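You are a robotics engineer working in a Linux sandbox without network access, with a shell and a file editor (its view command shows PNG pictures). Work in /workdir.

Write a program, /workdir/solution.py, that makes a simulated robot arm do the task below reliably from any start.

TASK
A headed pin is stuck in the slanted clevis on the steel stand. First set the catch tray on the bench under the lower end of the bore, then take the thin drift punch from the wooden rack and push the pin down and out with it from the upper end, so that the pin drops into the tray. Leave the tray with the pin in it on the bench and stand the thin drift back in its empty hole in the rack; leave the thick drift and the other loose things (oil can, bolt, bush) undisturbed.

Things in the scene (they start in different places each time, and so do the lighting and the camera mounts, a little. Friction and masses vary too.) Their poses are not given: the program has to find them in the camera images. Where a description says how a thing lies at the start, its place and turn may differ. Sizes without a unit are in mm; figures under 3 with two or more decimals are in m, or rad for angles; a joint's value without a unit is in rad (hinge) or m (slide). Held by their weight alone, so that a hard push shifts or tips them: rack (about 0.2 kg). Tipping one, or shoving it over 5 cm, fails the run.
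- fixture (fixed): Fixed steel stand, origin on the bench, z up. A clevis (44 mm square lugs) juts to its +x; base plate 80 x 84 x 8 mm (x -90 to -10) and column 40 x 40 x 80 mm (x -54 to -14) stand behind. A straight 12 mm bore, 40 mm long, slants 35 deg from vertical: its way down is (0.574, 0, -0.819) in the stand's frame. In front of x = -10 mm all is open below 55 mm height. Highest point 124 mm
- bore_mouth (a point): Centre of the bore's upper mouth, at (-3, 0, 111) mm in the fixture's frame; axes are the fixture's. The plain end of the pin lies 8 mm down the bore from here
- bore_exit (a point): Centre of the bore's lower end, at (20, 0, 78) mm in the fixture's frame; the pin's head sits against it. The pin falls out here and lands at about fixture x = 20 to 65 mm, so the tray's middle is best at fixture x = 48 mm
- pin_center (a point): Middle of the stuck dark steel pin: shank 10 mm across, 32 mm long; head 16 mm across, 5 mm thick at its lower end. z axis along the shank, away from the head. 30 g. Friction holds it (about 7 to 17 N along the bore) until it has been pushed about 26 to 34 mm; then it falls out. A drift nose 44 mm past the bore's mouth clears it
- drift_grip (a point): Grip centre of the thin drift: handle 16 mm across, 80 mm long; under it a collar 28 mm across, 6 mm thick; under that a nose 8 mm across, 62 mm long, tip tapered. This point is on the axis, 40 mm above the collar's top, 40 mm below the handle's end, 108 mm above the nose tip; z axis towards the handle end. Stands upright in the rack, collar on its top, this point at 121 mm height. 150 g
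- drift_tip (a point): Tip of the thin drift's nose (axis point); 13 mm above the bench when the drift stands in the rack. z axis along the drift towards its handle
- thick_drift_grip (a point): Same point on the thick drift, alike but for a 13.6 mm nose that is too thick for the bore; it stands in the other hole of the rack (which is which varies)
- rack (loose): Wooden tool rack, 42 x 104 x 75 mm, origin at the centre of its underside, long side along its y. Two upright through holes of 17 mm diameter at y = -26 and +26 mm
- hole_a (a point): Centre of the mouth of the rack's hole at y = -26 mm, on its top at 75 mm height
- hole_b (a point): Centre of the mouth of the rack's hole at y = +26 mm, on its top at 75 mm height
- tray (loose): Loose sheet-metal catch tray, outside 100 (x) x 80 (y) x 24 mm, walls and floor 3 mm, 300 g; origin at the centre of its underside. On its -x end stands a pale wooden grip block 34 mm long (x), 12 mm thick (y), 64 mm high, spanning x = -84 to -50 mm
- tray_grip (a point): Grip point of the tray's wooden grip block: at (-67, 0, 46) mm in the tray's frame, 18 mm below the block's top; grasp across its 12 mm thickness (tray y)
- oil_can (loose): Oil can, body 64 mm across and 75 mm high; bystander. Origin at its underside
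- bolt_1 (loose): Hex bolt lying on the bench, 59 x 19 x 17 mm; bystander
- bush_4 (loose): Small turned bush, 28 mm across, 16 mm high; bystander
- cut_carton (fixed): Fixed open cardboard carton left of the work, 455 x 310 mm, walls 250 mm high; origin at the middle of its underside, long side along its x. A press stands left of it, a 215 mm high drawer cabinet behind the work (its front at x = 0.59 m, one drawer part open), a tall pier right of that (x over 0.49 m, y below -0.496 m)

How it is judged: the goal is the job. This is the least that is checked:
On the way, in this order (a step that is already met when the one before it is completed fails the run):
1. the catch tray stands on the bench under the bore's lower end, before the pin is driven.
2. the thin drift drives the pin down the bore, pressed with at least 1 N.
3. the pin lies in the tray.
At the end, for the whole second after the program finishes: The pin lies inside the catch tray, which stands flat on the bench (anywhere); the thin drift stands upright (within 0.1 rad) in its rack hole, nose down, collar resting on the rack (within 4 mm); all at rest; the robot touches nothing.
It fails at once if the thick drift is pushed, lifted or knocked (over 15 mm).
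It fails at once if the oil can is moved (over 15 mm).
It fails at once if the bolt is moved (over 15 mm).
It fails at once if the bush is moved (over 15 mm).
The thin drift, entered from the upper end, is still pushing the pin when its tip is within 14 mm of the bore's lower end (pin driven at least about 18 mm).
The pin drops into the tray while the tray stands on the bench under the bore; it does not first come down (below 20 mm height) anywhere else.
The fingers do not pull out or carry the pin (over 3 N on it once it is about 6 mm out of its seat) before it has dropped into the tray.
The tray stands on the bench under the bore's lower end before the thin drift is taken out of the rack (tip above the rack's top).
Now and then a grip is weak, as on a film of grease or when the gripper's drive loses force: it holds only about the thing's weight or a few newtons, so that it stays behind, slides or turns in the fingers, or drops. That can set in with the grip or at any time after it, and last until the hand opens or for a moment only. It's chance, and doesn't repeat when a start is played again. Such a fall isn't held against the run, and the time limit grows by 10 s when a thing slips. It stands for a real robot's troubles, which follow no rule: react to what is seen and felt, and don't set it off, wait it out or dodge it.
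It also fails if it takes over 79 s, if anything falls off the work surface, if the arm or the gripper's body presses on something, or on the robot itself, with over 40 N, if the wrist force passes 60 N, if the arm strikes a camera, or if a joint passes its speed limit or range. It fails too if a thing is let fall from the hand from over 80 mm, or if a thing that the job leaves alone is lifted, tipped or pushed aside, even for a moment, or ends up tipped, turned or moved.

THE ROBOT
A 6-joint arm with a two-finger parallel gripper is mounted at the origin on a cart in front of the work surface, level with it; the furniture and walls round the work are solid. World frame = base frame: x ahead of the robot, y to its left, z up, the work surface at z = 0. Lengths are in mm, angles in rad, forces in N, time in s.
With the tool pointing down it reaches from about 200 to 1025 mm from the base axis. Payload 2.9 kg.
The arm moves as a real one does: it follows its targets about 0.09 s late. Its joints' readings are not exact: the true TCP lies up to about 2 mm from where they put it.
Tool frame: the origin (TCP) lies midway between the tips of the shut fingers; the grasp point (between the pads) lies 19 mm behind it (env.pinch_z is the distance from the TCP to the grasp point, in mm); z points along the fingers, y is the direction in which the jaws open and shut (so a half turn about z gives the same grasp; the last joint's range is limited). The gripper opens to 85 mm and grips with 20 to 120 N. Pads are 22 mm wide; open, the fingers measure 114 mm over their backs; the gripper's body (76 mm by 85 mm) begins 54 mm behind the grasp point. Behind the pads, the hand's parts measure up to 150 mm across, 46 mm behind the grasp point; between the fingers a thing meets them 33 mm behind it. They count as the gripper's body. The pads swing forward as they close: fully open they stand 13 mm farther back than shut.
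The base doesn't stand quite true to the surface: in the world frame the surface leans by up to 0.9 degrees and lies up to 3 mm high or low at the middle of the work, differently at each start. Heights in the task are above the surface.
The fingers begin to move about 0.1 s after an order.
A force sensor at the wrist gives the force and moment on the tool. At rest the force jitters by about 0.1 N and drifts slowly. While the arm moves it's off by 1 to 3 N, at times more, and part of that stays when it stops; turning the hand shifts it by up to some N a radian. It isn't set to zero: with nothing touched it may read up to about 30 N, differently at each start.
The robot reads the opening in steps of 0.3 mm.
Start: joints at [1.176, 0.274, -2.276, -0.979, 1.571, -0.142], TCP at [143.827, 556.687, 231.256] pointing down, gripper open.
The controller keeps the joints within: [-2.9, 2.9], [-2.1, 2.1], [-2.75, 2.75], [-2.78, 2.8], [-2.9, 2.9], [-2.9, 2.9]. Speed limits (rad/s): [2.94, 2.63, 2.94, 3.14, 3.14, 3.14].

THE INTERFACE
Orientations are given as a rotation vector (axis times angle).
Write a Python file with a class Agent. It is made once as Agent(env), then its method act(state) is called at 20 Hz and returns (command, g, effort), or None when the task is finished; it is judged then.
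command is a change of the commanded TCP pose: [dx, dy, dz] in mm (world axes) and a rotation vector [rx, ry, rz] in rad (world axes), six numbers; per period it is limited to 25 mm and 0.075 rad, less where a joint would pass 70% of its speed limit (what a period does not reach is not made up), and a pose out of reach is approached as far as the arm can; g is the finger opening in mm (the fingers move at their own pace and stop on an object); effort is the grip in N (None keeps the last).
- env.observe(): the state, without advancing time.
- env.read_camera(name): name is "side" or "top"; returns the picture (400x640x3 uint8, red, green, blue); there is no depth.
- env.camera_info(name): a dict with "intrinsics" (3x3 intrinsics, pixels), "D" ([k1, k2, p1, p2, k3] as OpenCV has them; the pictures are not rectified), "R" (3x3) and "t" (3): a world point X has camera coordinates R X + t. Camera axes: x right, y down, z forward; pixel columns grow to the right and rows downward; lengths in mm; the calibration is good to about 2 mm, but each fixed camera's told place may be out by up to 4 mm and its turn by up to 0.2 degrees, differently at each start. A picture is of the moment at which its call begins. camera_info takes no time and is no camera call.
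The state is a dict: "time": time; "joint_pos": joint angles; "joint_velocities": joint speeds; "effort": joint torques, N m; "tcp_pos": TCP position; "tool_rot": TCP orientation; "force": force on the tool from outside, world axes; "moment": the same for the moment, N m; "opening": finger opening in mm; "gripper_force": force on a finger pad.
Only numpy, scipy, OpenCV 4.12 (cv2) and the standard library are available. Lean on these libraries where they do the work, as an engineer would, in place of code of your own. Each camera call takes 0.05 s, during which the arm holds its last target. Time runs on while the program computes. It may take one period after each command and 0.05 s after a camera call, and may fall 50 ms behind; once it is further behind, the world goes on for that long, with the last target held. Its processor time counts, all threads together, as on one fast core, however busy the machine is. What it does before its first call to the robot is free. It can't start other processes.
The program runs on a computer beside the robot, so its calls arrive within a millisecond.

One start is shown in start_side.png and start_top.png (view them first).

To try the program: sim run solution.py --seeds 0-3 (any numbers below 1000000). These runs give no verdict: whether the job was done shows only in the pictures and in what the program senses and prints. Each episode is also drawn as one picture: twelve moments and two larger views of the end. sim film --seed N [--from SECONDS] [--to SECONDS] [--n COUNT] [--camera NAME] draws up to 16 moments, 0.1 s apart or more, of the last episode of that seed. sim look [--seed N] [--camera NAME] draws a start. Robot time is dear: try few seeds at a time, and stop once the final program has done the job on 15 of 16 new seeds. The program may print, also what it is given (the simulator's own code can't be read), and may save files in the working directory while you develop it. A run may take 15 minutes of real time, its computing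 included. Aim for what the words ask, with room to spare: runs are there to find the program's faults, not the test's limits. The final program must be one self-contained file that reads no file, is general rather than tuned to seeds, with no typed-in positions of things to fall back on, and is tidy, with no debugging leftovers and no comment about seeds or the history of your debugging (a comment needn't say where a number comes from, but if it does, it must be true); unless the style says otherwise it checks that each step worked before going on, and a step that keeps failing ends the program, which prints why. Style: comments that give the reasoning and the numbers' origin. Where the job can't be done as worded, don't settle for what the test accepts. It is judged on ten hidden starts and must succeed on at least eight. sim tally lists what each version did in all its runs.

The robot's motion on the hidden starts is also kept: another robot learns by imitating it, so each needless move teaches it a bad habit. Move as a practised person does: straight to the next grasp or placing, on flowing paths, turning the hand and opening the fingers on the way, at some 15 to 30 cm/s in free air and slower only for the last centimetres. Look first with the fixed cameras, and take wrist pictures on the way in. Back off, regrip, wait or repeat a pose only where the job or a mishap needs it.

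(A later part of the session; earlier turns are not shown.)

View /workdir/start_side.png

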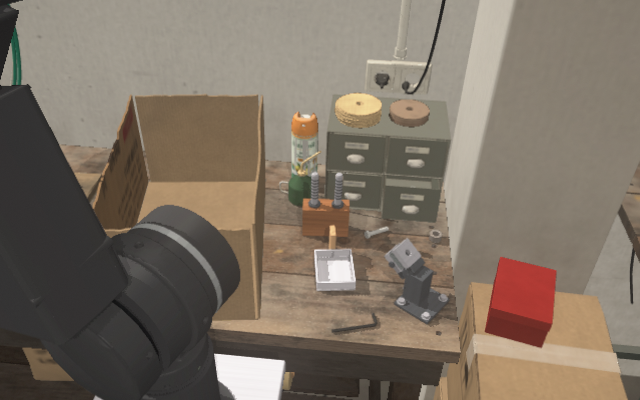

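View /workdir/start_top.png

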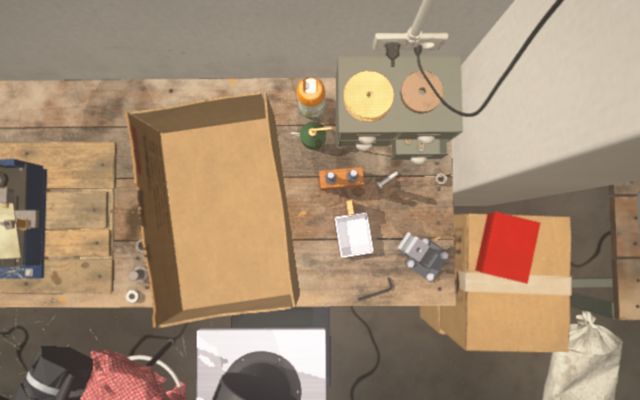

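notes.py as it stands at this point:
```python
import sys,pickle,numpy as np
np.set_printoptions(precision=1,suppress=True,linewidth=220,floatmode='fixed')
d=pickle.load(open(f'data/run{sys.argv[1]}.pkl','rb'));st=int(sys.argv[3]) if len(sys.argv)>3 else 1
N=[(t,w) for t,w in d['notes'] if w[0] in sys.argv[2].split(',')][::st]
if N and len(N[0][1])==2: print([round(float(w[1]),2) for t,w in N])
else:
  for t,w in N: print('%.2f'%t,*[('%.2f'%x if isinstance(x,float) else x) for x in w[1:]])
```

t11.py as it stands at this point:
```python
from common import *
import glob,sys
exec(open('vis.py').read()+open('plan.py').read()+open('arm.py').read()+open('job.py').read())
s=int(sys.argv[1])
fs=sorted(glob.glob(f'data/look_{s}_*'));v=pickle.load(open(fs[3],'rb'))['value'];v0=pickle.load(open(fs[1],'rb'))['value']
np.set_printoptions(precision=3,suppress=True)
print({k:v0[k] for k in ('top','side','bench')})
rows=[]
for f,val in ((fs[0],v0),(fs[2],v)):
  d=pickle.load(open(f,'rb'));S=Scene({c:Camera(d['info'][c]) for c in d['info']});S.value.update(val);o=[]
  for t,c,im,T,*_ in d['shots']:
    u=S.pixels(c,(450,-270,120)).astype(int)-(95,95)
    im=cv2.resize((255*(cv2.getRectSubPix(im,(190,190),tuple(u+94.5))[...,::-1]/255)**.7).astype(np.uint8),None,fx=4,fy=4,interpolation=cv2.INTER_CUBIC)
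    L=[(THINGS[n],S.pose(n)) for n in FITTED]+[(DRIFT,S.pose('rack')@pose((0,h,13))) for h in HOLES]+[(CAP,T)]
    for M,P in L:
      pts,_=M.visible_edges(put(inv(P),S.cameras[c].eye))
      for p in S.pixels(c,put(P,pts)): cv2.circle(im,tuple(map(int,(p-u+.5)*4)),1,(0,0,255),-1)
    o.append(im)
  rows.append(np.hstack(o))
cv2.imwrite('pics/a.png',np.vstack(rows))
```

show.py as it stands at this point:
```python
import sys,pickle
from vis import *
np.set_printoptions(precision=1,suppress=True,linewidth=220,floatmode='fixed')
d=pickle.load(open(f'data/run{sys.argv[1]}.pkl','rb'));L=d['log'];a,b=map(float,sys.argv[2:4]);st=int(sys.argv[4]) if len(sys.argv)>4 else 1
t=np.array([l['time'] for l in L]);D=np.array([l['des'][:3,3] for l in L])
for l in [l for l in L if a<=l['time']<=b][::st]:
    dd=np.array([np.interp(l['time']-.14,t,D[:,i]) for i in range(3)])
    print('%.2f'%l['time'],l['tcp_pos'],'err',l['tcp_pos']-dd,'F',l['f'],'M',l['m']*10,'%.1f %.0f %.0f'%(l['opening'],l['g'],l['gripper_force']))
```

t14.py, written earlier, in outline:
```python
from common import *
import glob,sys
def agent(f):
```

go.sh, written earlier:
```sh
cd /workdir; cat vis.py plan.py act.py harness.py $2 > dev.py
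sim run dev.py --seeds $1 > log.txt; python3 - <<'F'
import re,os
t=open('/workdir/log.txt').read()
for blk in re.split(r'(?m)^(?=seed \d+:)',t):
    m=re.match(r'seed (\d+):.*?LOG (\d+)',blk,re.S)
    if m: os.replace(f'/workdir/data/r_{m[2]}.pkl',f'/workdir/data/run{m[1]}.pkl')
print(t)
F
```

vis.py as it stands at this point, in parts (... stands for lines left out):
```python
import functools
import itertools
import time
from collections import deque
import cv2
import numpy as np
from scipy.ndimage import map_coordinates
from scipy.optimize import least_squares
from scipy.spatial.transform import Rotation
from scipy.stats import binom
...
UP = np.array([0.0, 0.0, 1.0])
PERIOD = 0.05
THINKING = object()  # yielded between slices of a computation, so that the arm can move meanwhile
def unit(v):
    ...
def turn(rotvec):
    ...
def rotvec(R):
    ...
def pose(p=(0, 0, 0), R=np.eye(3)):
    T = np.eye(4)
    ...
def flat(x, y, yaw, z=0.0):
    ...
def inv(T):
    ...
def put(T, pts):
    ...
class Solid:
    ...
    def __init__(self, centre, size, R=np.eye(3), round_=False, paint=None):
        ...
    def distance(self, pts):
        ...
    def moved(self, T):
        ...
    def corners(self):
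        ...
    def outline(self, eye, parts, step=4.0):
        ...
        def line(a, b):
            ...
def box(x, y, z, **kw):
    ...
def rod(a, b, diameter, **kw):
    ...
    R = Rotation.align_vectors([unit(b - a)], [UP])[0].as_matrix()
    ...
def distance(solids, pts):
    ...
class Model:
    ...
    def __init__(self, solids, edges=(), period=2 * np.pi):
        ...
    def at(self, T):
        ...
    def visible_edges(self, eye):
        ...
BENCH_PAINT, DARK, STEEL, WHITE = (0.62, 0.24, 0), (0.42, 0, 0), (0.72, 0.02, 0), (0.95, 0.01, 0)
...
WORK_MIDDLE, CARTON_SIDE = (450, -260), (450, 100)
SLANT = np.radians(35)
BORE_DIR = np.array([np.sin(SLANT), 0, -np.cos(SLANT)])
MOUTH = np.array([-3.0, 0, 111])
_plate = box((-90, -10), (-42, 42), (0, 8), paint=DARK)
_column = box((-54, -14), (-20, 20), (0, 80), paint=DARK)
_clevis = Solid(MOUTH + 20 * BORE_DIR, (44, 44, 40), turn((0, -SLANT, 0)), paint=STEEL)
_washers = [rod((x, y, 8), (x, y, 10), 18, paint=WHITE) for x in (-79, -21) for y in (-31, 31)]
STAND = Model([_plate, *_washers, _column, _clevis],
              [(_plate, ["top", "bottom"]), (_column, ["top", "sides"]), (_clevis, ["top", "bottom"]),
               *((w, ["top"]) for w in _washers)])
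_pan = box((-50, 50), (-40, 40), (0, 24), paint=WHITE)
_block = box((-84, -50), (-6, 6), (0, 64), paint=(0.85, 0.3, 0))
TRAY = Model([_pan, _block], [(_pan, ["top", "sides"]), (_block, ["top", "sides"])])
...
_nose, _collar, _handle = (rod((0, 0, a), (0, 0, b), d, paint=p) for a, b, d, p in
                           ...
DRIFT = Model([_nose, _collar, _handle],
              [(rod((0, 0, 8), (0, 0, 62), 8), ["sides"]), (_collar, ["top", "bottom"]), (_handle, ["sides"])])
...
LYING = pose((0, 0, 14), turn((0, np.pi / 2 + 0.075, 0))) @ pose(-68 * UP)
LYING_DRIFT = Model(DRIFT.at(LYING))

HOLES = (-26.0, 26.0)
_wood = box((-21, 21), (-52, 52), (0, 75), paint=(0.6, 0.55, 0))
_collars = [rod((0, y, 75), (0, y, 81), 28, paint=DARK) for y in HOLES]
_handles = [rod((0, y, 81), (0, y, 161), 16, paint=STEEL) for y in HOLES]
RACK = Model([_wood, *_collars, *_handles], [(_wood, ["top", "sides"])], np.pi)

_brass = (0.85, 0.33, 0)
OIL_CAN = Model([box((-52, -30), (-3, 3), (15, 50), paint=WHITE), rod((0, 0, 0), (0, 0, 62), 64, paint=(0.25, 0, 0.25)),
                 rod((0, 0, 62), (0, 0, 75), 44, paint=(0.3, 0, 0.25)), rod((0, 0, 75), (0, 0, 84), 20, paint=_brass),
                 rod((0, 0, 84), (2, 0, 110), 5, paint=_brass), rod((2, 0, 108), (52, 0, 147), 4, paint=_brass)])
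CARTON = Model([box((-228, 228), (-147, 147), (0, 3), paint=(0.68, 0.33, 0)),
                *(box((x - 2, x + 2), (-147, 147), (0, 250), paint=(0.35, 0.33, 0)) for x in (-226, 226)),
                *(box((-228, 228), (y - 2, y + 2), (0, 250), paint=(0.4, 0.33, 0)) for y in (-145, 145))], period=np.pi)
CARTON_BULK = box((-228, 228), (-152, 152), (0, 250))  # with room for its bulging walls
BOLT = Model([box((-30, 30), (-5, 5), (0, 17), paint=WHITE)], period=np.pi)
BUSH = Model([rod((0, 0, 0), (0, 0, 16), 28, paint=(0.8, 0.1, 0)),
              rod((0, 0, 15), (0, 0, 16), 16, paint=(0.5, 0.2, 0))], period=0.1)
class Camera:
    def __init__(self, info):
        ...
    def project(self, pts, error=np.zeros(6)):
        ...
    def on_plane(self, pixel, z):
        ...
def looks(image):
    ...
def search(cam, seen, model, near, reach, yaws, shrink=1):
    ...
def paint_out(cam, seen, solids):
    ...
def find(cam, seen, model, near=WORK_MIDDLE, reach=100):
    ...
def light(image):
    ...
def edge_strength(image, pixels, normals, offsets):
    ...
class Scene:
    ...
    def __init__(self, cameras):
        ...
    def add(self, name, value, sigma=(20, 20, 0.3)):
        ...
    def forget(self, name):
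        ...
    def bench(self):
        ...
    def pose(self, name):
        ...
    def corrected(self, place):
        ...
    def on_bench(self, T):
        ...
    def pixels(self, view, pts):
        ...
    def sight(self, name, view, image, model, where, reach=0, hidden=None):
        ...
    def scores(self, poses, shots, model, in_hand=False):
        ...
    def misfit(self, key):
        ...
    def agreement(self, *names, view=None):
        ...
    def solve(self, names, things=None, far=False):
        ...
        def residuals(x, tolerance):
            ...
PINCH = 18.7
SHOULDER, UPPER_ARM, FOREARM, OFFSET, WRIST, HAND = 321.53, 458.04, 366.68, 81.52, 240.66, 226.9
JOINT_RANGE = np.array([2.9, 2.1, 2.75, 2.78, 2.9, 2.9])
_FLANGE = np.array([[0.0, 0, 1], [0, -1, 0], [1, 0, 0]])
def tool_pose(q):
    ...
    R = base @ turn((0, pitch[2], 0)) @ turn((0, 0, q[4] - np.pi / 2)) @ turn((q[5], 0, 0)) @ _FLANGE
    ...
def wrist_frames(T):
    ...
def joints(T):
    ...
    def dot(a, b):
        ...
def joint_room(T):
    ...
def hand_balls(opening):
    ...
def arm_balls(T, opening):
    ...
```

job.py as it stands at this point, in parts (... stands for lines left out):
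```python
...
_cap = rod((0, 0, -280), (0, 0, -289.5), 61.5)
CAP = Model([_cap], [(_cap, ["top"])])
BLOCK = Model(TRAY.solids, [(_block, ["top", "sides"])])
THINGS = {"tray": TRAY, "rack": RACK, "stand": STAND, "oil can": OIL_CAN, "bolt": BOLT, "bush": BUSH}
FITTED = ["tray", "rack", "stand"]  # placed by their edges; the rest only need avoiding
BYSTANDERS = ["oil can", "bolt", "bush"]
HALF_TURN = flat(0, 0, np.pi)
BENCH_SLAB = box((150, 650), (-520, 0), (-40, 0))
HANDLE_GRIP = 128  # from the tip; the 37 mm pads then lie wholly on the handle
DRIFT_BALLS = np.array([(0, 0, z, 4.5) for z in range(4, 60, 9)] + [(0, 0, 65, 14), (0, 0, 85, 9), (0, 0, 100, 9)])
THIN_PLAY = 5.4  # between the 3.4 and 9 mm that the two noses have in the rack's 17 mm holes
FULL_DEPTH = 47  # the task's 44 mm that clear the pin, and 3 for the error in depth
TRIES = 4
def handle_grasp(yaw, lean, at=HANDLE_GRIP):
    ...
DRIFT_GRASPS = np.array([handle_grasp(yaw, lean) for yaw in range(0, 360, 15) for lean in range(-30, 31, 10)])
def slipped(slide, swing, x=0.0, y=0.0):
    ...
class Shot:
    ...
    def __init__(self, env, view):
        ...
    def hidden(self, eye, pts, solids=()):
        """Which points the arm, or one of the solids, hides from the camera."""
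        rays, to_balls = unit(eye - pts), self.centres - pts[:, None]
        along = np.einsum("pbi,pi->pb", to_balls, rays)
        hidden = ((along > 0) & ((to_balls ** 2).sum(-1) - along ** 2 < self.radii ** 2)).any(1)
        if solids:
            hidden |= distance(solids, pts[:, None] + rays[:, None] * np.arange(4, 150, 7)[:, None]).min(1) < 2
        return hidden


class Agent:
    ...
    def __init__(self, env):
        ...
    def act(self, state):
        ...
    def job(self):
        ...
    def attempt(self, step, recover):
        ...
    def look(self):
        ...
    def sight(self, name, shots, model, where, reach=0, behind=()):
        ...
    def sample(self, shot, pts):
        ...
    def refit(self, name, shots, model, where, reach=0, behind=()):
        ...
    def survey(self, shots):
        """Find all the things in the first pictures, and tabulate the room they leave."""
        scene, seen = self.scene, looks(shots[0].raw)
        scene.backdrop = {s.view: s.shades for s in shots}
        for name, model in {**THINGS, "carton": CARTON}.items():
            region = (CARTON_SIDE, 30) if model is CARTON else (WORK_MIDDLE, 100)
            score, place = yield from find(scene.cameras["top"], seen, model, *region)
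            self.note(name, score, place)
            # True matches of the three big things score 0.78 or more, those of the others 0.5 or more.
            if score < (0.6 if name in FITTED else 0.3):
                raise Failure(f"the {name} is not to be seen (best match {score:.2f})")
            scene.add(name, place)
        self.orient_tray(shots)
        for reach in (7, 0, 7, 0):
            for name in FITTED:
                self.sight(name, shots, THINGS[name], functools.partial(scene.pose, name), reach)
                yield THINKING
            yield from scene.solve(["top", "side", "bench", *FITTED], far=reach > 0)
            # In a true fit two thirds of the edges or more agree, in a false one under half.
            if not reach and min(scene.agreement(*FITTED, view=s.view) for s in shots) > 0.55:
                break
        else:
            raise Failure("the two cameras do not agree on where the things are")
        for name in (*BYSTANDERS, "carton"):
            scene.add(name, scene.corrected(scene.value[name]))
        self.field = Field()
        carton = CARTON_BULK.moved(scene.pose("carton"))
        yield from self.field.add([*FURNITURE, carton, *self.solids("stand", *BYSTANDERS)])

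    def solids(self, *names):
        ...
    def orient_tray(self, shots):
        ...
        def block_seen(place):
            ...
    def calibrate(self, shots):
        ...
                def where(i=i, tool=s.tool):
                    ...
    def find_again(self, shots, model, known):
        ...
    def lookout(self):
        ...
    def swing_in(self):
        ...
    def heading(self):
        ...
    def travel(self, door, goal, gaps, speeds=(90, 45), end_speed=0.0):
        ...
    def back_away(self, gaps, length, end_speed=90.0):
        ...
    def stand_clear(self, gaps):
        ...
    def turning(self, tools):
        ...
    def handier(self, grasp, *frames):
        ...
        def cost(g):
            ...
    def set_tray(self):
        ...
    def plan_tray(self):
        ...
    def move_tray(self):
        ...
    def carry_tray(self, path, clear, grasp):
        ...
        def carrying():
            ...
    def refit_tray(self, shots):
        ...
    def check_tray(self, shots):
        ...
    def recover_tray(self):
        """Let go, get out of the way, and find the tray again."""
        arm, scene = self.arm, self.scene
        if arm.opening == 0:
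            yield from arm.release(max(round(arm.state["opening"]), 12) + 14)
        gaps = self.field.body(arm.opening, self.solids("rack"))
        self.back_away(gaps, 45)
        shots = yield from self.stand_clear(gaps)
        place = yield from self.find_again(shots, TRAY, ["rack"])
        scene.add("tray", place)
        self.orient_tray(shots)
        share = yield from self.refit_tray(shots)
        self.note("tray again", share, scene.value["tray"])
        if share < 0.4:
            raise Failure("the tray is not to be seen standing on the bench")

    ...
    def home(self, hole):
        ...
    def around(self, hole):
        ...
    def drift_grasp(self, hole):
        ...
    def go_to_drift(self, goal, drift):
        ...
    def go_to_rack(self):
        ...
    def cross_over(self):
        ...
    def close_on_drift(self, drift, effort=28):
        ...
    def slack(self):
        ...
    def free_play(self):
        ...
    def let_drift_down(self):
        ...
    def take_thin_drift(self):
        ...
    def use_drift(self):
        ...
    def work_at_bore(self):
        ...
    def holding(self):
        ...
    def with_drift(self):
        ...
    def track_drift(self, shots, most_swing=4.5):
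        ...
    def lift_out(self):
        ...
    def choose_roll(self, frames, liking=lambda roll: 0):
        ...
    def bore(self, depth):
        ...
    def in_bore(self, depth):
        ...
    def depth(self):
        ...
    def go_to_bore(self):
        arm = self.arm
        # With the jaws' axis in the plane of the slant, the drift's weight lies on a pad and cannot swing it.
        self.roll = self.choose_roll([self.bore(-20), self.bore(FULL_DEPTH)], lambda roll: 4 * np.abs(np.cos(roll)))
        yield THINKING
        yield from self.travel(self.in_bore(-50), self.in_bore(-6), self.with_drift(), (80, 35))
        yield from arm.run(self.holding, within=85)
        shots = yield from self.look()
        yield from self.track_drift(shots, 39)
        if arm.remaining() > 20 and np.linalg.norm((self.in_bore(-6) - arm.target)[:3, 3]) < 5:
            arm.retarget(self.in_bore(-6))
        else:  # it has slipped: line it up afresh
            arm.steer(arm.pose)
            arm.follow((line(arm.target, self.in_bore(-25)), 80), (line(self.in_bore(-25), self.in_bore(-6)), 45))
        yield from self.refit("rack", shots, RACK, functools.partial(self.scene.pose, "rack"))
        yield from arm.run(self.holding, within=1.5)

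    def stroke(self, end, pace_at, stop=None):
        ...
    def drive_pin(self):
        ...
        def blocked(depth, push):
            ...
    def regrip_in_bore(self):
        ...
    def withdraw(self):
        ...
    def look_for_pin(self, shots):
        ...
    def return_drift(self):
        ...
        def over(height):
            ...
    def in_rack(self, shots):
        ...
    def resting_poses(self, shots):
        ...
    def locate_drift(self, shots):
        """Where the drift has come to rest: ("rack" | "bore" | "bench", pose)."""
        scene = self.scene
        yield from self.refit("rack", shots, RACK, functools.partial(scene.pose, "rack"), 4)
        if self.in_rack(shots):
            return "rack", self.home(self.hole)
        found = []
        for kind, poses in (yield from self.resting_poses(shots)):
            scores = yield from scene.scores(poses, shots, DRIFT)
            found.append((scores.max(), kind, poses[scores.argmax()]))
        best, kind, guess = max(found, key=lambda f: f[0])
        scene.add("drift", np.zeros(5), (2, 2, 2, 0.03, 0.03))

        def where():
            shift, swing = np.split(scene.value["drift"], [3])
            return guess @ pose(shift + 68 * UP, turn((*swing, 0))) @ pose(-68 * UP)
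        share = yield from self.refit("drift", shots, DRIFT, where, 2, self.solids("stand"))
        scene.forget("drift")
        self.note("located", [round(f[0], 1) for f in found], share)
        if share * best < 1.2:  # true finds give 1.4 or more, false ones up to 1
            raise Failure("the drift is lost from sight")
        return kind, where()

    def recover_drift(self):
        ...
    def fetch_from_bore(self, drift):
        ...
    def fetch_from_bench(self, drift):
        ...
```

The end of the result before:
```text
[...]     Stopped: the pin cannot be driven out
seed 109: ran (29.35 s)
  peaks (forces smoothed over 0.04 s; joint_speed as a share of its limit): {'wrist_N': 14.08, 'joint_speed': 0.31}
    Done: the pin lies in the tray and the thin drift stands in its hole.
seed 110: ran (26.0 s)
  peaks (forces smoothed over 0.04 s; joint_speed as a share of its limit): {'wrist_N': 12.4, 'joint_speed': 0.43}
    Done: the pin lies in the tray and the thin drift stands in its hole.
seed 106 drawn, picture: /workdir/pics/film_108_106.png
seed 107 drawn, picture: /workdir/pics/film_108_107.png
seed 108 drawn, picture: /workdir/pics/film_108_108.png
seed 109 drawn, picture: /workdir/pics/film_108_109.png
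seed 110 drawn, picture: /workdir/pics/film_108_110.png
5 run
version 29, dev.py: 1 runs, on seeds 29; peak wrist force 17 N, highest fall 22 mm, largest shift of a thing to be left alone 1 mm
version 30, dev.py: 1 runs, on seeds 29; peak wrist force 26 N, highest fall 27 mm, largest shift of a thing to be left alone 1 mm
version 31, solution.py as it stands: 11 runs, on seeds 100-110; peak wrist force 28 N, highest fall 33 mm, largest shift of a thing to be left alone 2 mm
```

```bash
cd /workdir; sim film --seed 108 --from 16 --n 4 --camera side >/dev/null; bash go.sh 108; python3 notes.py 108 push 2 | head -40; python3 t11.py 108
```

View /workdir/pics/film_108_108.png

```text
seed 108: ran (32.3 s, 0.05 s of it while the program computed)
{'wrist_N': 53.01, 'joint_speed': 0.33}
2.50 option 34 20.00 0.00 3.64 2.54 15.00
5.10 shift [-3.41  2.13 -1.27] [1.01 1.02] 0.80 0.89
9.90 tray check 0.94 16.28
10.15 shift [ 0.03 -0.08 -0.18] [0.98 1.01] 0.64 0.87
Trying again at 11.5 s: the drift stayed behind in the fingers
Trying again at 12.2 s: the fingers did not close on the drift's handle
Trying again at 12.9 s: the fingers did not close on the drift's handle
15.45 play 0 5.47
18.50 track True 2.00 12.00 0.06 [0.16 0.   0.4  0.82] 0.55
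Trying again at 21.0 s: the drift slipped out of the fingers
24.50 in rack 48 0.36240986
25.35 located [np.float64(-1.6), np.float64(2.9), np.float64(1.9)] 0.62
The drift is found: bench
Trying again at 30.1 s: the hand met something on its way
Stopped: the hand has no room to work with the drift
end 31.0
1 run
19.90 -6.35 0.04 [ 0.2 -0.2  0.0] [0.0 0.0 0.0]
20.00 -5.94 -0.14 [ 0.1 -0.3 -0.1] [0.0 0.0 0.0]
20.10 -5.55 -0.08 [ 0.2 -0.3 -0.1] [0.0 0.0 0.0]
20.20 -4.17 -0.17 [0.1 0.2 0.1] [0.0 0.0 0.0]
20.30 -2.65 -0.15 [-0.1 -0.2 -0.2] [0.0 0.0 0.0]
20.40 -1.34 -0.15 [ 0.0 -0.1 -0.0] [0.0 0.0 0.0]
20.50 -0.16 -0.19 [0.2 0.0 0.1] [0.0 0.0 0.0]
20.60 1.05 0.00 [ 0.1 -0.0  0.0] [0.0 0.0 0.0]
20.70 2.27 0.11 [0.1 0.1 0.1] [0.0 0.0 0.0]
20.80 3.38 4.18 [ 0.4 -0.1  0.2] [0.0 0.0 0.0]
20.90 3.91 11.70 [ 0.8 -0.8  0.0] [0.0 0.0 0.0]
{'top': array([ 0.334,  1.158, -0.516, -0.   ,  0.   , -0.001]), 'side': array([-0.35 , -1.32 , -0.644,  0.002, -0.   ,  0.   ]), 'bench': array([ 1.974,  0.008, -0.014])}
```

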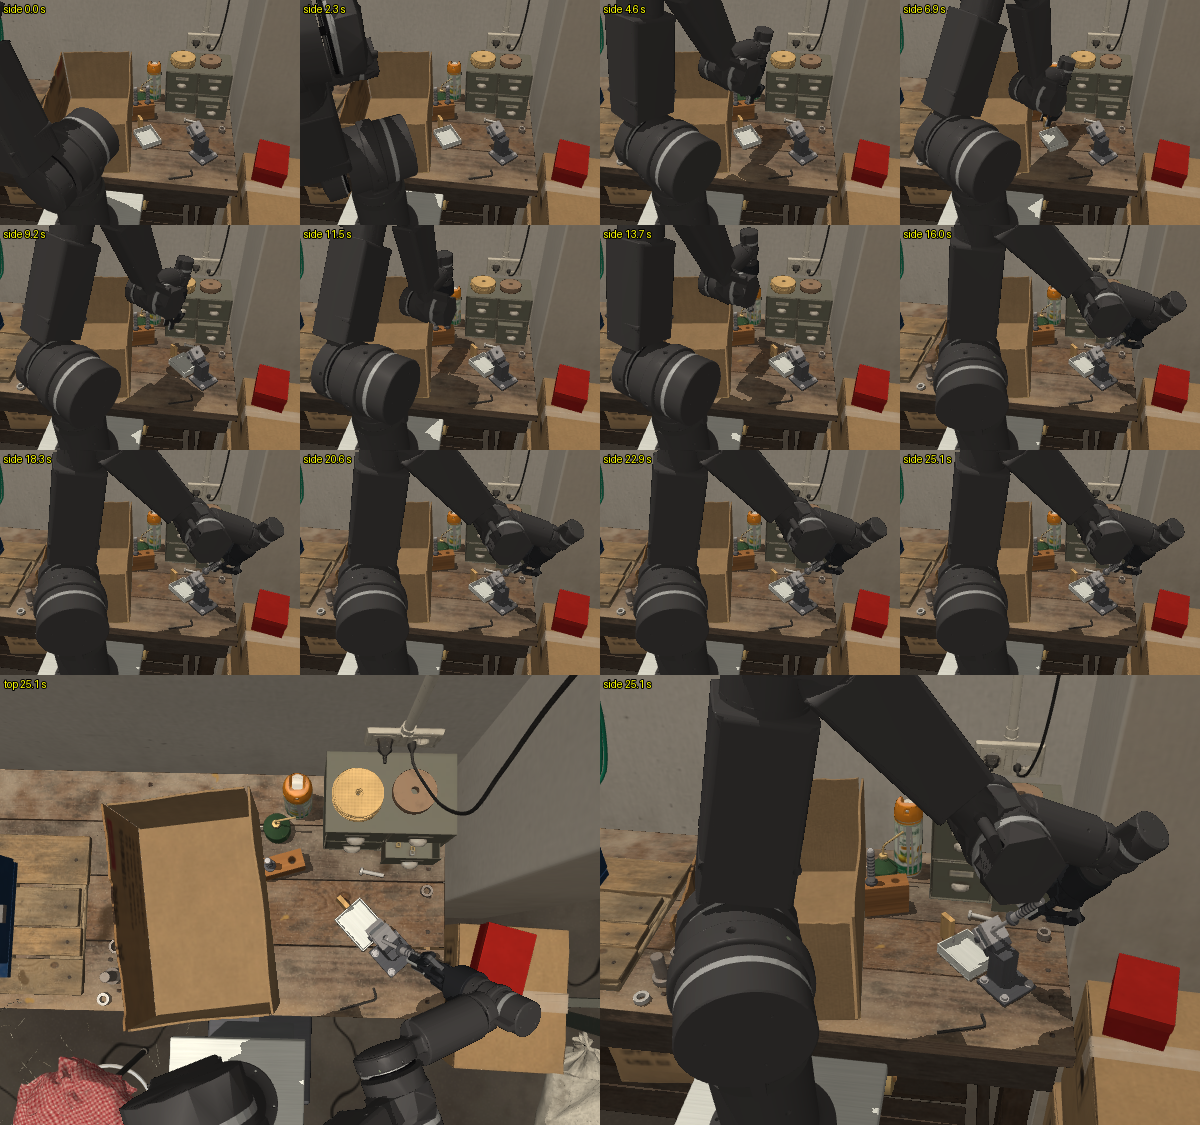

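View /workdir/pics/a.png

```bash
cd /workdir; python3 notes.py 108 rack,carton,"drift grasp"; python3 show.py 108 10.8 12.2 3
```

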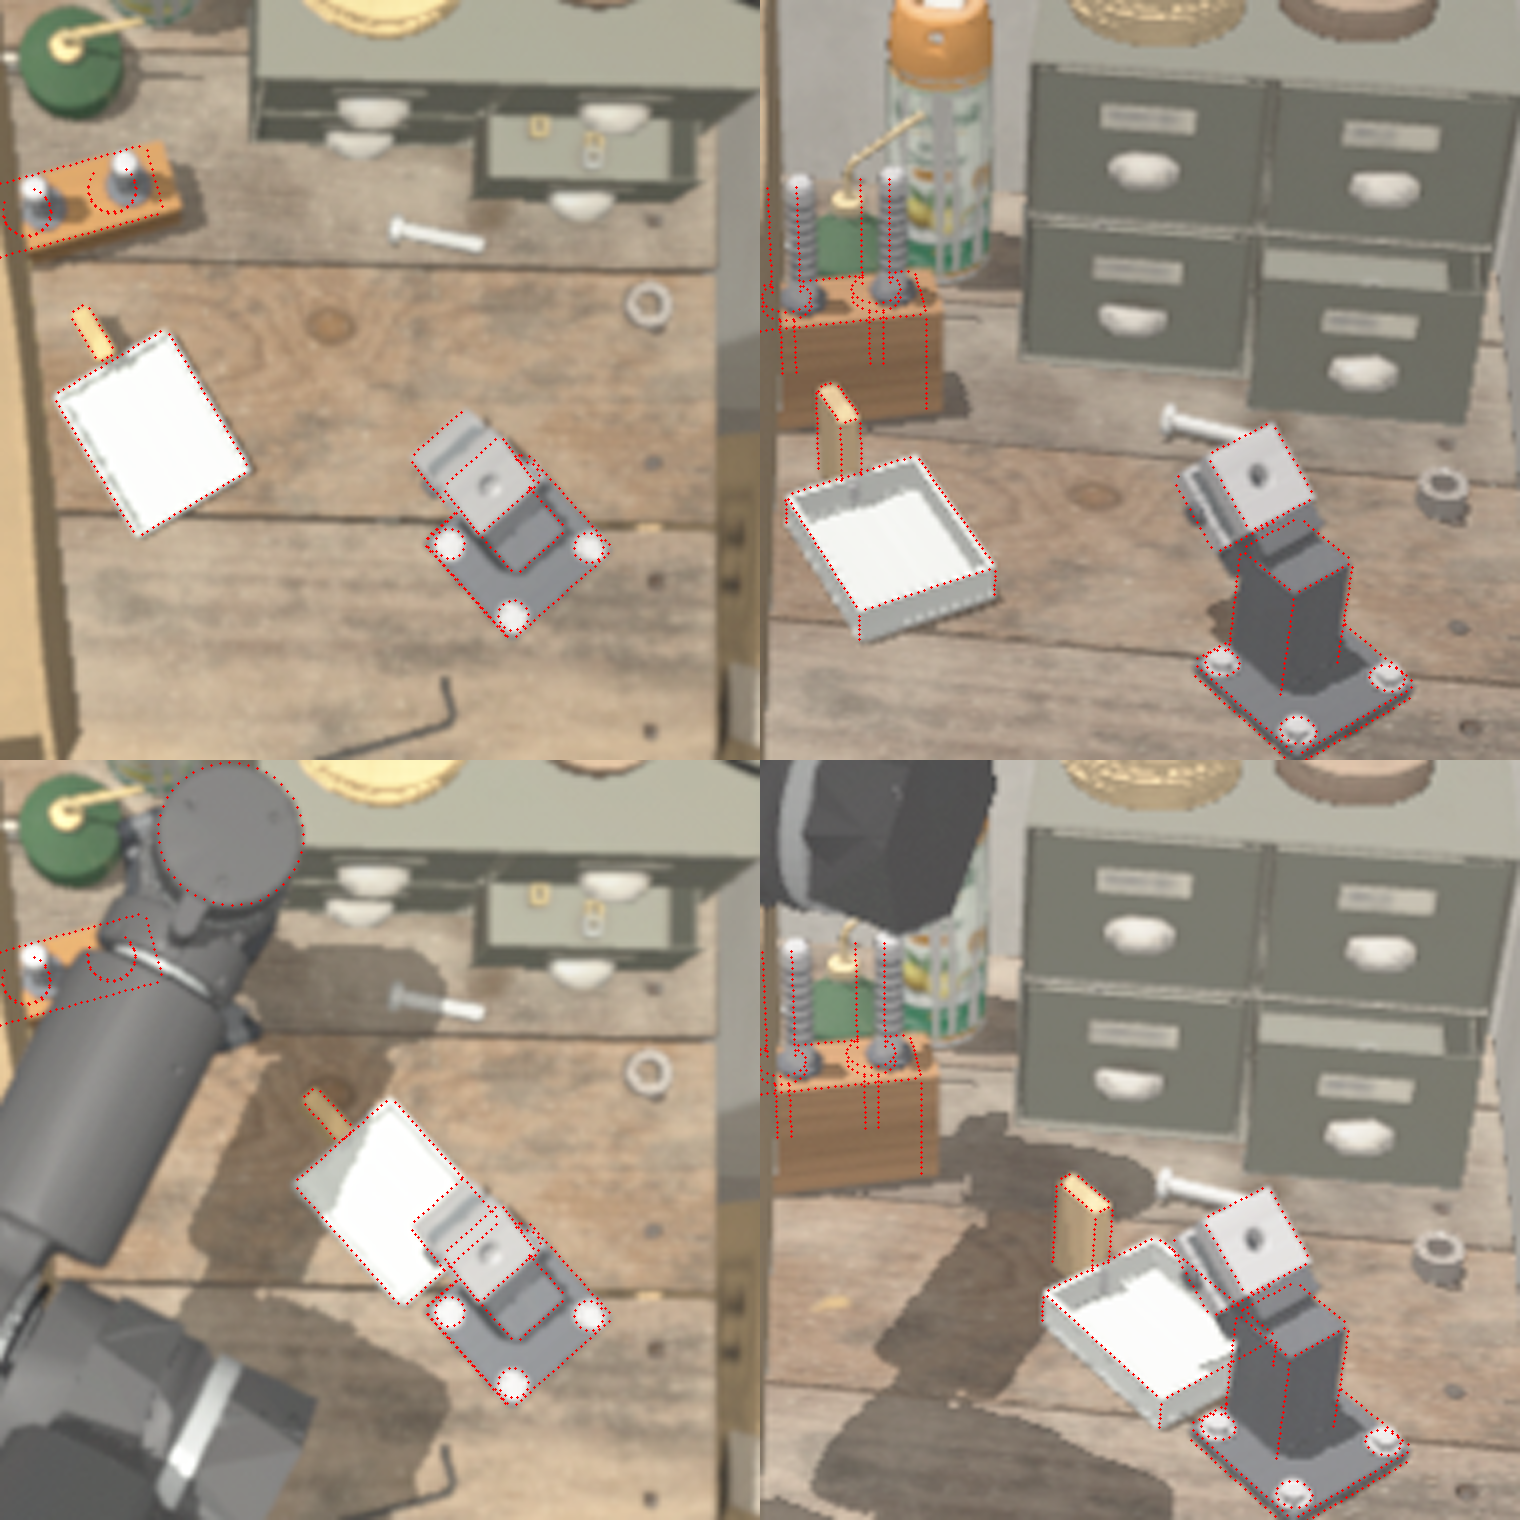

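```text
0.50 0.78 [559.1 -98.1   0.3]
1.50 0.74 [443.0  77.2   0.1]
8.15 0 0.00 13.45
8.15 1 20.00 -17.24
10.80 [ 559.9 -109.9  126.0] err [0.3 0.5 0.6] F [-0.0 -0.1  0.3] M [-0.1 -0.1  0.1] 28.1 0 0
10.95 [ 560.1 -109.9  126.2] err [0.4 0.5 0.8] F [ 0.4 -0.1 -0.9] M [ 0.3 -1.0  0.1] 14.8 0 27
11.10 [ 560.2 -110.0  126.7] err [0.6 0.4 1.0] F [-0.1  0.0  0.2] M [ 0.1 -0.2 -0.0] 11.0 0 0
11.25 [ 560.4 -110.0  129.1] err [0.7 0.4 2.0] F [-0.5  0.9  0.1] M [0.9 0.3 0.0] 0.0 0 0
11.40 [ 560.3 -110.0  129.1] err [0.7 0.4 2.1] F [-0.2  0.5  0.4] M [ 0.7  0.1 -0.0] 0.0 0 0
11.55 [ 560.3 -110.0  129.1] err [0.6 0.4 2.1] F [-0.5  0.2  0.0] M [0.5 0.1 0.0] 0.0 28 0
11.70 [ 560.9 -109.3  132.8] err [0.7 0.8 3.6] F [0.0 0.1 0.4] M [ 0.2 -0.1 -0.0] 13.3 28 0
11.85 [ 560.5 -109.2  132.8] err [0.8 1.2 3.7] F [ 0.0 -0.3 -0.4] M [ 0.0 -0.1  0.0] 28.1 0 0
12.00 [ 560.5 -109.1  132.8] err [0.8 1.3 3.7] F [ 0.0 -0.4 -0.2] M [-0.2 -0.1  0.1] 14.8 0 0
12.15 [ 560.5 -109.3  132.8] err [0.9 1.1 3.7] F [ 0.0  0.2 -0.0] M [0.4 0.3 0.0] 0.0 0 0
```

```bash
cd /workdir; cat grab.py; sed -n 1,200p /dev/null; ls *.sh
```

```text
import numpy as np, pickle, time, os
class Agent:
    def __init__(s, env):
        s.env=env
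    def act(s, st):
        e=s.env
        d={'state':st,'pinch':e.pinch_z}
        for c in ('side','top'):
            d[c]=[e.read_camera(c) for _ in range(2)]
            d[c+'_info']=e.camera_info(c)
        n=time.time_ns()
        print(n)
        pickle.dump(d,open('/workdir/data/g_%d.pkl'%n,'wb'))
        return None
go.sh
```

```bash
cd /workdir; python3 - <<'E'
def sub(f,*pairs):
    s=open(f).read()
    for a,b in pairs:
        assert a in s,a
        s=s.replace(a,b)
    open(f,'w').write(s)
sub('vis.py',('''RACK = Model([_wood, *_collars, *_handles], [(_wood, ["top", "sides"])], np.pi)
''','''RACK = Model([_wood, *_collars, *_handles], [(_wood, ["top", "sides"]), *((c, ["top"]) for c in _collars),
                                             *((h, ["sides"]) for h in _handles)], np.pi)
BARE_RACK = Model(RACK.solids, RACK.edges[:1])
'''))
sub('job.py',('shots, RACK, functools','shots, BARE_RACK, functools'),
('np.arange(4, 150, 7)','np.arange(4, 280, 8)'),
('''        self.orient_tray(shots)
        for reach in (7, 0, 7, 0):''','''        self.orient_tray(shots)
        carton = [CARTON_BULK.moved(scene.pose("carton"))]  # its wall may hide one end of the rack
        for reach in (7, 0, 7, 0):'''),
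('functools.partial(scene.pose, name), reach)\n','functools.partial(scene.pose, name), reach, carton)\n'),
('''        carton = CARTON_BULK.moved(scene.pose("carton"))
        yield from self.field.add([*FURNITURE, carton, *self''','''        carton = [CARTON_BULK.moved(scene.pose("carton"))]
        yield from self.field.add([*FURNITURE, *carton, *self'''))
E
sim run grab.py --seeds 108,200-259 > g.txt; python3 - <<'E'
import re,os
for m in re.finditer(r'seed (\d+): ran.*?printed:\s+(\d+)',open('/workdir/g.txt').read(),re.S): os.replace(f'/workdir/data/g_{m[2]}.pkl',f'/workdir/data/s{m[1]}.pkl')
E
cat > t19.py <<'E'
from t14 import *
from multiprocessing import Pool
np.set_printoptions(precision=0,suppress=True,linewidth=200)
class Env:
    def __init__(s,d): s.d=d
    def observe(s): return s.d['state']
    def read_camera(s,v): return s.d[v][0]
def start(s):
    d=load(s); A=Agent(Env(d)); N=[];A.note=lambda *a:N.append(a);A.arm=Arm(d['state'])
    A.scene=S=Scene({c:Camera(d[c+'_info']) for c in ('top','side')})
    shots=run(A.look());A.swing_in();run(A.survey(shots));return A,N,shots
def one(s):
    o=str(s)
    try:
        A,N,_=start(s);S=A.scene
        o+=' %s'%np.array([100*S.agreement(n,view=v) for v in ('top','side') for n in FITTED])
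        o+=' sc %s'%np.array([100*n[1] for n in N if n[0] in ('rack','oil can','bolt','bush','carton')])
        grasp,th,tw,place,path,clear=run(A.plan_tray());o+=' tray %d gap %.0f clear %.0f'%(th,N[-1][4],N[-1][5])
        S.add('tray',S.on_bench(place));A.arm.steer(raised(place@grasp,30))
        for h in (0,1):
            A.hole=h;_,g=A.drift_grasp(h);o+=' | lean %.0f gap %.0f'%N[-1][2:]
            A.arm.steer(g);A.held=inv(g)@A.home(h)
            try:
                A.choose_roll([A.bore(-20),A.bore(47)],lambda roll: 4 * np.abs(np.cos(roll)));o+=' bore %.0f'%N[-1][2]
            except Failure as e: o+=' NOBORE'
    except Failure as e: o+=' FAIL '+str(e)[:40]
    return o
if __name__=='__main__':
    with Pool(4) as p: print('\n'.join(p.map(one,eval(sys.argv[1]))))
E
nproc; python3 t19.py "[108]+list(range(200,260))+list(range(40))"
```

```text
4
108 [97. 98. 70. 87. 68. 73.] sc [78. 73. 76. 67. 74.] tray 34 gap 2 clear 2 | lean 0 gap 16 bore 16 | lean 20 gap -7 bore 15
200 [97. 97. 67. 85. 78. 76.] sc [84. 83. 61. 69. 65.] FAIL a loose thing lies where the tray must s
201 [99. 96. 67. 90. 75. 71.] sc [84. 86. 85. 71. 69.] tray 12 gap 8 clear 7 | lean 0 gap 16 bore 16 | lean 0 gap 13 bore 16
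202 [96. 94. 64. 85. 62. 71.] sc [87. 84. 78. 78. 72.] tray 12 gap 8 clear 11 | lean 10 gap 16 bore 16 | lean 0 gap 14 bore 16
203 [97. 96. 65. 88. 78. 74.] sc [85. 78. 75. 67. 68.] tray 12 gap 10 clear 10 | lean 0 gap 14 bore 16 | lean 0 gap 16 bore 16
204 [99. 93. 64. 87. 65. 66.] sc [86. 79. 78. 78. 70.] tray 34 gap 9 clear 8 | lean 0 gap 16 bore 16 | lean 0 gap 12 bore 16
205 [97. 92. 68. 93. 62. 63.] sc [86. 85. 80. 70. 64.] tray 12 gap 10 clear 10 | lean 0 gap 16 bore 16 | lean 10 gap 16 bore 16
206 [97. 91. 68. 95. 77. 70.] sc [83. 71. 78. 63. 68.] tray 12 gap 2 clear 9 | lean 0 gap 16 bore 16 | lean 10 gap 10 bore 16
207 [97. 92. 60. 92. 70. 74.] sc [88. 68. 78. 65. 67.] tray 12 gap 2 clear 1 | lean 10 gap 14 bore 16 | lean 0 gap 15 bore 16
208 [90. 99. 66. 88. 77. 75.] sc [86. 71. 76. 69. 71.] tray 12 gap 9 clear 9 | lean 0 gap 11 bore 16 | lean 0 gap 16 bore 16
209 [96. 87. 72. 88. 77. 66.] sc [85. 75. 75. 68. 71.] tray 34 gap 12 clear 14 | lean 0 gap 16 bore 16 | lean 10 gap 10 bore 16
210 [95. 93. 74. 88. 69. 69.] sc [85. 78. 85. 75. 61.] tray 12 gap 10 clear 3 | lean 0 gap 15 bore 16 | lean 0 gap 16 bore 16
211 [99. 99. 63. 90. 81. 76.] sc [87. 78. 80. 80. 64.] tray 12 gap 4 clear 6 | lean 0 gap 16 bore 16 | lean 0 gap 16 bore 16
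212 [94. 91. 57. 86. 79. 75.] sc [83. 72. 78. 62. 71.] tray 12 gap 10 clear 11 | lean 0 gap 13 bore 16 | lean 0 gap 16 bore 16
213 [98. 97. 65. 83. 73. 72.] sc [83. 72. 86. 68. 64.] tray 12 gap 9 clear 9 | lean 0 gap 16 bore 16 | lean 0 gap 16 bore 16
214 [100.  96.  68.  90.  73.  72.] sc [83. 80. 84. 72. 67.] tray 12 gap 10 clear 13 | lean 0 gap 16 bore 16 | lean 0 gap 13 bore 16
215 [98. 97. 59. 82. 71. 66.] sc [83. 79. 79. 72. 72.] tray 12 gap 10 clear 12 | lean 0 gap 16 bore 16 | lean 0 gap 16 bore 16
216 [97. 94. 62. 88. 70. 69.] sc [86. 73. 82. 71. 71.] tray 34 gap 3 clear 5 | lean 0 gap 16 bore 16 | lean 0 gap 16 bore 16
217 [97. 95. 65. 89. 72. 73.] sc [84. 76. 79. 76. 73.] tray 12 gap 10 clear 12 | lean 0 gap 16 bore 16 | lean 20 gap 5 bore 16
218 [99. 99. 56. 88. 72. 66.] sc [87. 81. 68. 74. 64.] tray 12 gap 10 clear 11 | lean 0 gap 16 bore 16 | lean 0 gap 16 bore 16
219 [97. 96. 61. 90. 68. 68.] sc [78. 69. 89. 65. 63.] tray 12 gap 8 clear 9 | lean 10 gap 14 bore 16 | lean 0 gap 15 bore 16
220 [100.  96.  64.  84.  65.  69.] sc [79. 63. 80. 64. 72.] tray 12 gap 10 clear 13 | lean 0 gap 13 bore 16 | lean 0 gap 16 bore 16
221 [99. 93. 66. 87. 69. 68.] sc [83. 70. 84. 55. 68.] tray 12 gap 10 clear 13 | lean 0 gap 16 bore 16 | lean 20 gap 8 bore 15
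222 [96. 97. 68. 85. 76. 71.] sc [82. 84. 50. 68. 71.] FAIL a loose thing lies where the tray must s
223 [96. 92. 60. 98. 77. 66.] sc [83. 75. 80. 66. 64.] FAIL the hand has no room to take the tray un
224 [97. 99. 60. 88. 76. 68.] sc [84. 66. 78. 67. 72.] tray 12 gap -2 clear 2 | lean 0 gap 16 bore 16 | lean 0 gap 16 bore 16
225 [99. 95. 67. 83. 76. 71.] sc [88. 77. 79. 63. 64.] tray 34 gap 3 clear 4 | lean 0 gap 15 bore 16 | lean 0 gap 16 bore 16
226 [97. 95. 69. 86. 71. 79.] sc [85. 71. 76. 68. 63.] tray 34 gap 9 clear 12 | lean 0 gap 16 bore 16 | lean 10 gap 16 bore 16
227 [97. 93. 70. 88. 75. 66.] sc [87. 84. 84. 72. 69.] FAIL the hand has no room to take the tray un
228 [96. 91. 70. 89. 71. 66.] sc [83. 84. 78. 67. 75.] FAIL the hand has no room to take the tray un
229 [99. 96. 64. 90. 87. 73.] sc [86. 76. 81. 69. 63.] tray 12 gap 4 clear 4 | lean 0 gap 16 bore 16 | lean 0 gap 16 bore 16
230 [98. 94. 64. 86. 71. 68.] sc [81. 80. 76. 65. 69.] tray 12 gap 10 clear 13 | lean 0 gap 16 bore 16 | lean 10 gap 14 bore 16
231 [96. 94. 59. 82. 72. 73.] sc [83. 65. 76. 77. 71.] tray 12 gap 10 clear 12 | lean 0 gap 16 bore 16 | lean 10 gap 9 bore 16
232 [99. 94. 68. 90. 72. 74.] sc [85. 81. 83. 72. 65.] tray 12 gap 10 clear 12 | lean 0 gap 16 bore 16 | lean 0 gap 16 bore 16
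233 [100.  92.  58.  87.  71.  74.] sc [86. 75. 76. 75. 61.] tray 34 gap 12 clear 15 | lean 0 gap 16 bore 16 | lean 10 gap 16 bore 16
234 [98. 91. 63. 85. 68. 69.] sc [88. 82. 65. 67. 61.] tray 12 gap 3 clear 4 | lean 0 gap 16 bore 16 | lean 0 gap 16 bore 16
235 [98. 94. 69. 86. 71. 71.] sc [88. 79. 80. 69. 73.] tray 12 gap 4 clear 5 | lean 0 gap 7 bore 16 | lean 0 gap 16 bore 16
236 [99. 94. 70. 86. 85. 75.] sc [82. 81. 82. 76. 64.] tray 12 gap 10 clear 13 | lean 0 gap 16 bore 16 | lean 10 gap 11 bore 16
237 [97. 97. 61. 90. 77. 71.] sc [86. 82. 84. 68. 73.] tray 12 gap 10 clear 13 | lean 0 gap 16 bore 16 | lean 0 gap 16 bore 16
238 [97. 91. 67. 89. 74. 69.] sc [89. 78. 82. 57. 69.] tray 12 gap 6 clear 6 | lean 0 gap 13 bore 16 | lean 0 gap 16 bore 16
239 [97. 93. 69. 83. 74. 73.] sc [84. 84. 78. 63. 70.] tray 12 gap 10 clear 12 | lean 10 gap 16 bore 16 | lean 0 gap 16 bore 16
240 [98. 96. 65. 91. 74. 76.] sc [86. 87. 72. 65. 71.] tray 12 gap 10 clear 12 | lean 0 gap 12 bore 16 | lean 0 gap 16 bore 16
241 [97. 99. 64. 89. 73. 66.] sc [82. 86. 74. 77. 65.] tray 34 gap 7 clear 14 | lean 0 gap 16 bore 16 | lean 10 gap 9 bore 16
242 [ 97. 100.  66.  87.  74.  74.] sc [80. 76. 76. 71. 71.] tray 12 gap 4 clear 5 | lean 0 gap 16 bore 16 | lean 0 gap 16 bore 16
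243 [100.  94.  65.  79.  83.  69.] sc [82. 76. 85. 69. 71.] tray 12 gap 9 clear 13 | lean 0 gap 16 bore 16 | lean 0 gap 16 bore 16
244 [97. 96. 72. 88. 61. 61.] sc [82. 85. 74. 77. 73.] tray 34 gap 12 clear 13 | lean 0 gap 16 bore 16 | lean 0 gap 15 bore 16
245 [100.  94.  69.  90.  81.  68.] sc [79. 66. 77. 81. 65.] tray 12 gap 12 clear 14 | lean 0 gap 16 bore 16 | lean 20 gap 4 bore 16
246 [97. 99. 65. 87. 72. 72.] sc [86. 76. 85. 71. 72.] tray 34 gap 8 clear 9 | lean 0 gap 16 bore 16 | lean 0 gap 16 bore 16
247 [100.  94.  64.  88.  76.  71.] sc [83. 84. 78. 76. 67.] tray 34 gap 2 clear 10 | lean 10 gap 9 bore 16 | lean 0 gap 16 bore 16
248 [98. 91. 65. 86. 77. 68.] sc [84. 79. 78. 73. 70.] tray 12 gap 6 clear 7 | lean 0 gap 10 bore 16 | lean 10 gap 16 bore 16
249 [97. 99. 67. 88. 85. 69.] sc [84. 76. 78. 68. 72.] tray 34 gap 7 clear 3 | lean 0 gap 16 bore 16 | lean 10 gap 16 bore 16
250 [94. 92. 64. 91. 71. 71.] sc [87. 83. 85. 67. 71.] tray 12 gap 10 clear 14 | lean 0 gap 15 bore 16 | lean 0 gap 16 bore 16
251 [98. 94. 69. 86. 80. 67.] sc [86. 85. 75. 69. 69.] FAIL the hand has no room to take the tray un
252 [99. 95. 66. 85. 79. 73.] sc [82. 84. 87. 78. 67.] tray 12 gap 8 clear 8 | lean 0 gap 16 bore 16 | lean 10 gap 11 bore 16
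253 [98. 93. 70. 91. 69. 75.] sc [85. 70. 81. 68. 69.] tray 12 gap 10 clear 13 | lean 0 gap 10 bore 16 | lean 0 gap 16 bore 16
254 [98. 91. 69. 92. 79. 64.] sc [82. 82. 72. 65. 75.] tray 34 gap 12 clear 12 | lean 0 gap 16 bore 16 | lean 10 gap 16 bore 16
255 [ 98. 100.  68.  77.  77.  68.] sc [82. 71. 82. 67. 73.] tray 12 gap 10 clear 13 | lean 0 gap 16 bore 16 | lean 10 gap 16 bore 16
256 [99. 98. 71. 86. 77. 74.] sc [85. 82. 76. 72. 70.] tray 12 gap 10 clear 10 | lean 0 gap 16 bore 16 | lean 0 gap 14 bore 16
257 [90. 95. 60. 72. 77. 64.] sc [84. 79. 80. 63. 65.] tray 12 gap 3 clear 12 | lean 0 gap 16 bore 16 | lean 0 gap 15 bore 16
258 [97. 90. 67. 79. 88. 62.] sc [86. 70. 86. 73. 69.] tray 12 gap 10 clear 13 | lean 10 gap 16 bore 16 | lean 0 gap 16 bore 16
259 [98. 88. 61. 82. 76. 68.] sc [81. 75. 87. 69. 70.] tray 12 gap 3 clear 9 | lean 0 gap 16 bore 16 | lean 20 gap 10 bore 16
0 [97. 92. 64. 88. 84. 75.] sc [86. 76. 90. 72. 72.] FAIL a loose thing lies where the tray must s
1 [100.  97.  61.  86.  73.  70.] sc [86. 88. 80. 66. 70.] FAIL a loose thing lies where the tray must s
2 [100.  97.  67.  86.  84.  63.] sc [84. 75. 79. 69. 71.] tray 12 gap 6 clear 6 | lean 0 gap 14 bore 16 | lean 0 gap 14 bore 16
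3 [99. 96. 72. 82. 69. 66.] sc [85. 82. 83. 69. 72.] tray 12 gap 10 clear 13 | lean 0 gap 16 bore 16 | lean 0 gap 16 bore 16
4 [ 98. 100.  71.  91.  72.  71.] sc [82. 81. 80. 66. 64.] tray 12 gap 8 clear 10 | lean 0 gap 16 bore 16 | lean 0 gap 15 bore 16
5 [100.  92.  64.  79.  74.  70.] sc [81. 77. 78. 76. 56.] tray 12 gap 12 clear 15 | lean 0 gap 13 bore 16 | lean 0 gap 16 bore 16
6 [99. 98. 59. 86. 68. 72.] sc [84. 66. 80. 78. 69.] tray 12 gap 10 clear 12 | lean 0 gap 16 bore 16 | lean 0 gap 16 bore 16
7 [81. 93. 57. 79. 72. 70.] sc [81. 71. 86. 77. 64.] tray 34 gap 12 clear 14 | lean 0 gap 16 bore 16 | lean 10 gap 13 bore 16
8 [99. 91. 72. 93. 75. 75.] sc [85. 72. 83. 64. 52.] tray 12 gap 10 clear 12 | lean 0 gap 16 bore 16 | lean 0 gap 15 bore 16
9 [98. 94. 63. 84. 75. 67.] sc [81. 74. 53. 74. 67.] tray 34 gap 11 clear 13 | lean 0 gap 11 bore 16 | lean 0 gap 16 bore 16
10 [100.  99.  66.  83.  77.  72.] sc [85. 80. 79. 68. 69.] tray 12 gap 10 clear 12 | lean 0 gap 16 bore 16 | lean 0 gap 16 bore 16
11 [89. 93. 70. 96. 73. 61.] sc [80. 82. 78. 74. 73.] tray 12 gap 10 clear 13 | lean 0 gap 15 bore 16 | lean 0 gap 16 bore 16
12 [99. 91. 61. 84. 69. 65.] sc [84. 76. 79. 65. 73.] tray 12 gap 12 clear 14 | lean 0 gap 16 bore 16 | lean 0 gap 15 bore 16
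13 [100.  94.  65.  91.  69.  71.] sc [86. 76. 79. 76. 70.] tray 12 gap -1 clear 11 | lean 0 gap 14 bore 15 | lean 10 gap 14 bore 16
14 [99. 95. 64. 86. 70. 69.] sc [84. 85. 83. 79. 69.] tray 12 gap 10 clear 12 | lean 0 gap 15 bore 16 | lean 0 gap 16 bore 16
15 [99. 97. 64. 70. 76. 68.] sc [78. 73. 79. 78. 67.] tray 12 gap 7 clear 7 | lean 0 gap 16 bore 16 | lean 0 gap 16 bore 16
16 [97. 97. 66. 80. 63. 66.] sc [80. 74. 83. 69. 67.] tray 12 gap 10 clear 13 | lean 0 gap 13 bore 16 | lean 0 gap 16 bore 16
17 [97. 98. 70. 90. 75. 68.] sc [84. 77. 85. 69. 64.] tray 12 gap 5 clear 11 | lean 0 gap 16 bore 16 | lean 0 gap 14 bore 16
18 [98. 95. 67. 89. 79. 70.] sc [78. 87. 80. 63. 71.] FAIL a loose thing lies where the tray must s
19 [97. 94. 70. 85. 61. 71.] sc [81. 81. 83. 70. 69.] tray 12 gap 6 clear 5 | lean 0 gap 15 bore 16 | lean 0 gap 16 bore 16
20 [100.  86.  69.  89.  57.  75.] sc [86. 77. 78. 70. 57.] tray 34 gap 7 clear 12 | lean 0 gap 16 bore 16 | lean 0 gap 16 bore 16
21 [99. 98. 58. 87. 80. 67.] sc [85. 68. 77. 66. 74.] tray 12 gap 10 clear 12 | lean 0 gap 16 bore 16 | lean 10 gap 16 bore 16
22 [100.  96.  78.  85.  79.  73.] sc [84. 84. 88. 59. 64.] tray 12 gap 10 clear 12 | lean 0 gap 14 bore 16 | lean 0 gap 16 bore 16
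23 [100.  93.  62.  90.  79.  69.] sc [88. 84. 78. 63. 72.] tray 12 gap 10 clear 12 | lean 0 gap 16 bore 16 | lean 0 gap 16 bore 16
24 [98. 96. 62. 85. 76. 70.] sc [81. 83. 77. 77. 67.] tray 12 gap 10 clear 13 | lean 0 gap 12 bore 16 | lean 0 gap 16 bore 16
25 [100.  88.  67.  90.  82.  63.] sc [84. 74. 78. 70. 74.] tray 12 gap 10 clear 12 | lean 0 gap 10 bore 16 | lean 0 gap 16 bore 16
26 [100.  94.  71.  93.  79.  69.] sc [85. 82. 79. 68. 72.] tray 12 gap 10 clear 10 | lean 0 gap 16 bore 16 | lean 0 gap 14 bore 16
27 [98. 92. 60. 88. 65. 69.] sc [82. 84. 83. 76. 69.] tray 12 gap 10 clear 6 | lean 0 gap 16 bore 16 | lean 20 gap 3 bore 16
28 [97. 95. 64. 90. 66. 65.] sc [81. 74. 87. 74. 71.] tray 34 gap 7 clear 6 | lean 0 gap 16 bore 16 | lean 0 gap 15 bore 16
29 [97. 99. 68. 81. 71. 73.] sc [83. 79. 80. 79. 72.] tray 12 gap 10 clear 12 | lean 0 gap 16 bore 16 | lean 20 gap 9 bore 16
30 [98. 92. 55. 88. 76. 72.] sc [82. 78. 82. 59. 72.] tray 12 gap 10 clear 9 | lean 0 gap 16 bore 16 | lean 0 gap 16 bore 16
31 [95. 90. 65. 79. 70. 69.] sc [80. 72. 78. 65. 67.] tray 12 gap 12 clear 15 | lean 0 gap 16 bore 16 | lean 0 gap 13 bore 16
32 [100.  95.  65.  88.  69.  71.] sc [85. 84. 75. 67. 70.] tray 12 gap 10 clear 12 | lean 0 gap 16 bore 16 | lean 0 gap 16 bore 16
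33 [98. 93. 64. 89. 80. 74.] sc [85. 75. 82. 67. 69.] tray 12 gap 10 clear 11 | lean 0 gap 16 bore 16 | lean 10 gap 4 bore 16
34 [99. 94. 65. 81. 68. 68.] sc [83. 69. 83. 73. 60.] tray 12 gap 10 clear 9 | lean 0 gap 16 bore 16 | lean 0 gap 16 bore 16
35 [100.  95.  64.  92.  80.  75.] sc [85. 74. 81. 77. 69.] tray 12 gap 3 clear 7 | lean 0 gap 16 bore 16 | lean 0 gap 16 bore 16
36 [ 98. 100.  64.  90.  79.  69.] sc [86. 83. 81. 52. 61.] tray 12 gap 10 clear 12 | lean 0 gap 16 bore 16 | lean 0 gap 16 bore 16
37 [96. 97. 67. 90. 70. 70.] sc [82. 77. 86. 73. 71.] tray 12 gap 9 clear 5 | lean 0 gap 12 bore 16 | lean 0 gap 15 bore 16
38 [98. 99. 72. 81. 66. 72.] sc [81. 82. 88. 67. 70.] tray 12 gap 9 clear 10 | lean 0 gap 15 bore 16 | lean 0 gap 16 bore 16
39 [97. 93. 76. 88. 71. 68.] sc [82. 78. 88. 71. 62.] tray 12 gap 3 clear 3 | lean 0 gap 14 bore 16 | lean 0 gap 16 bore 16
```

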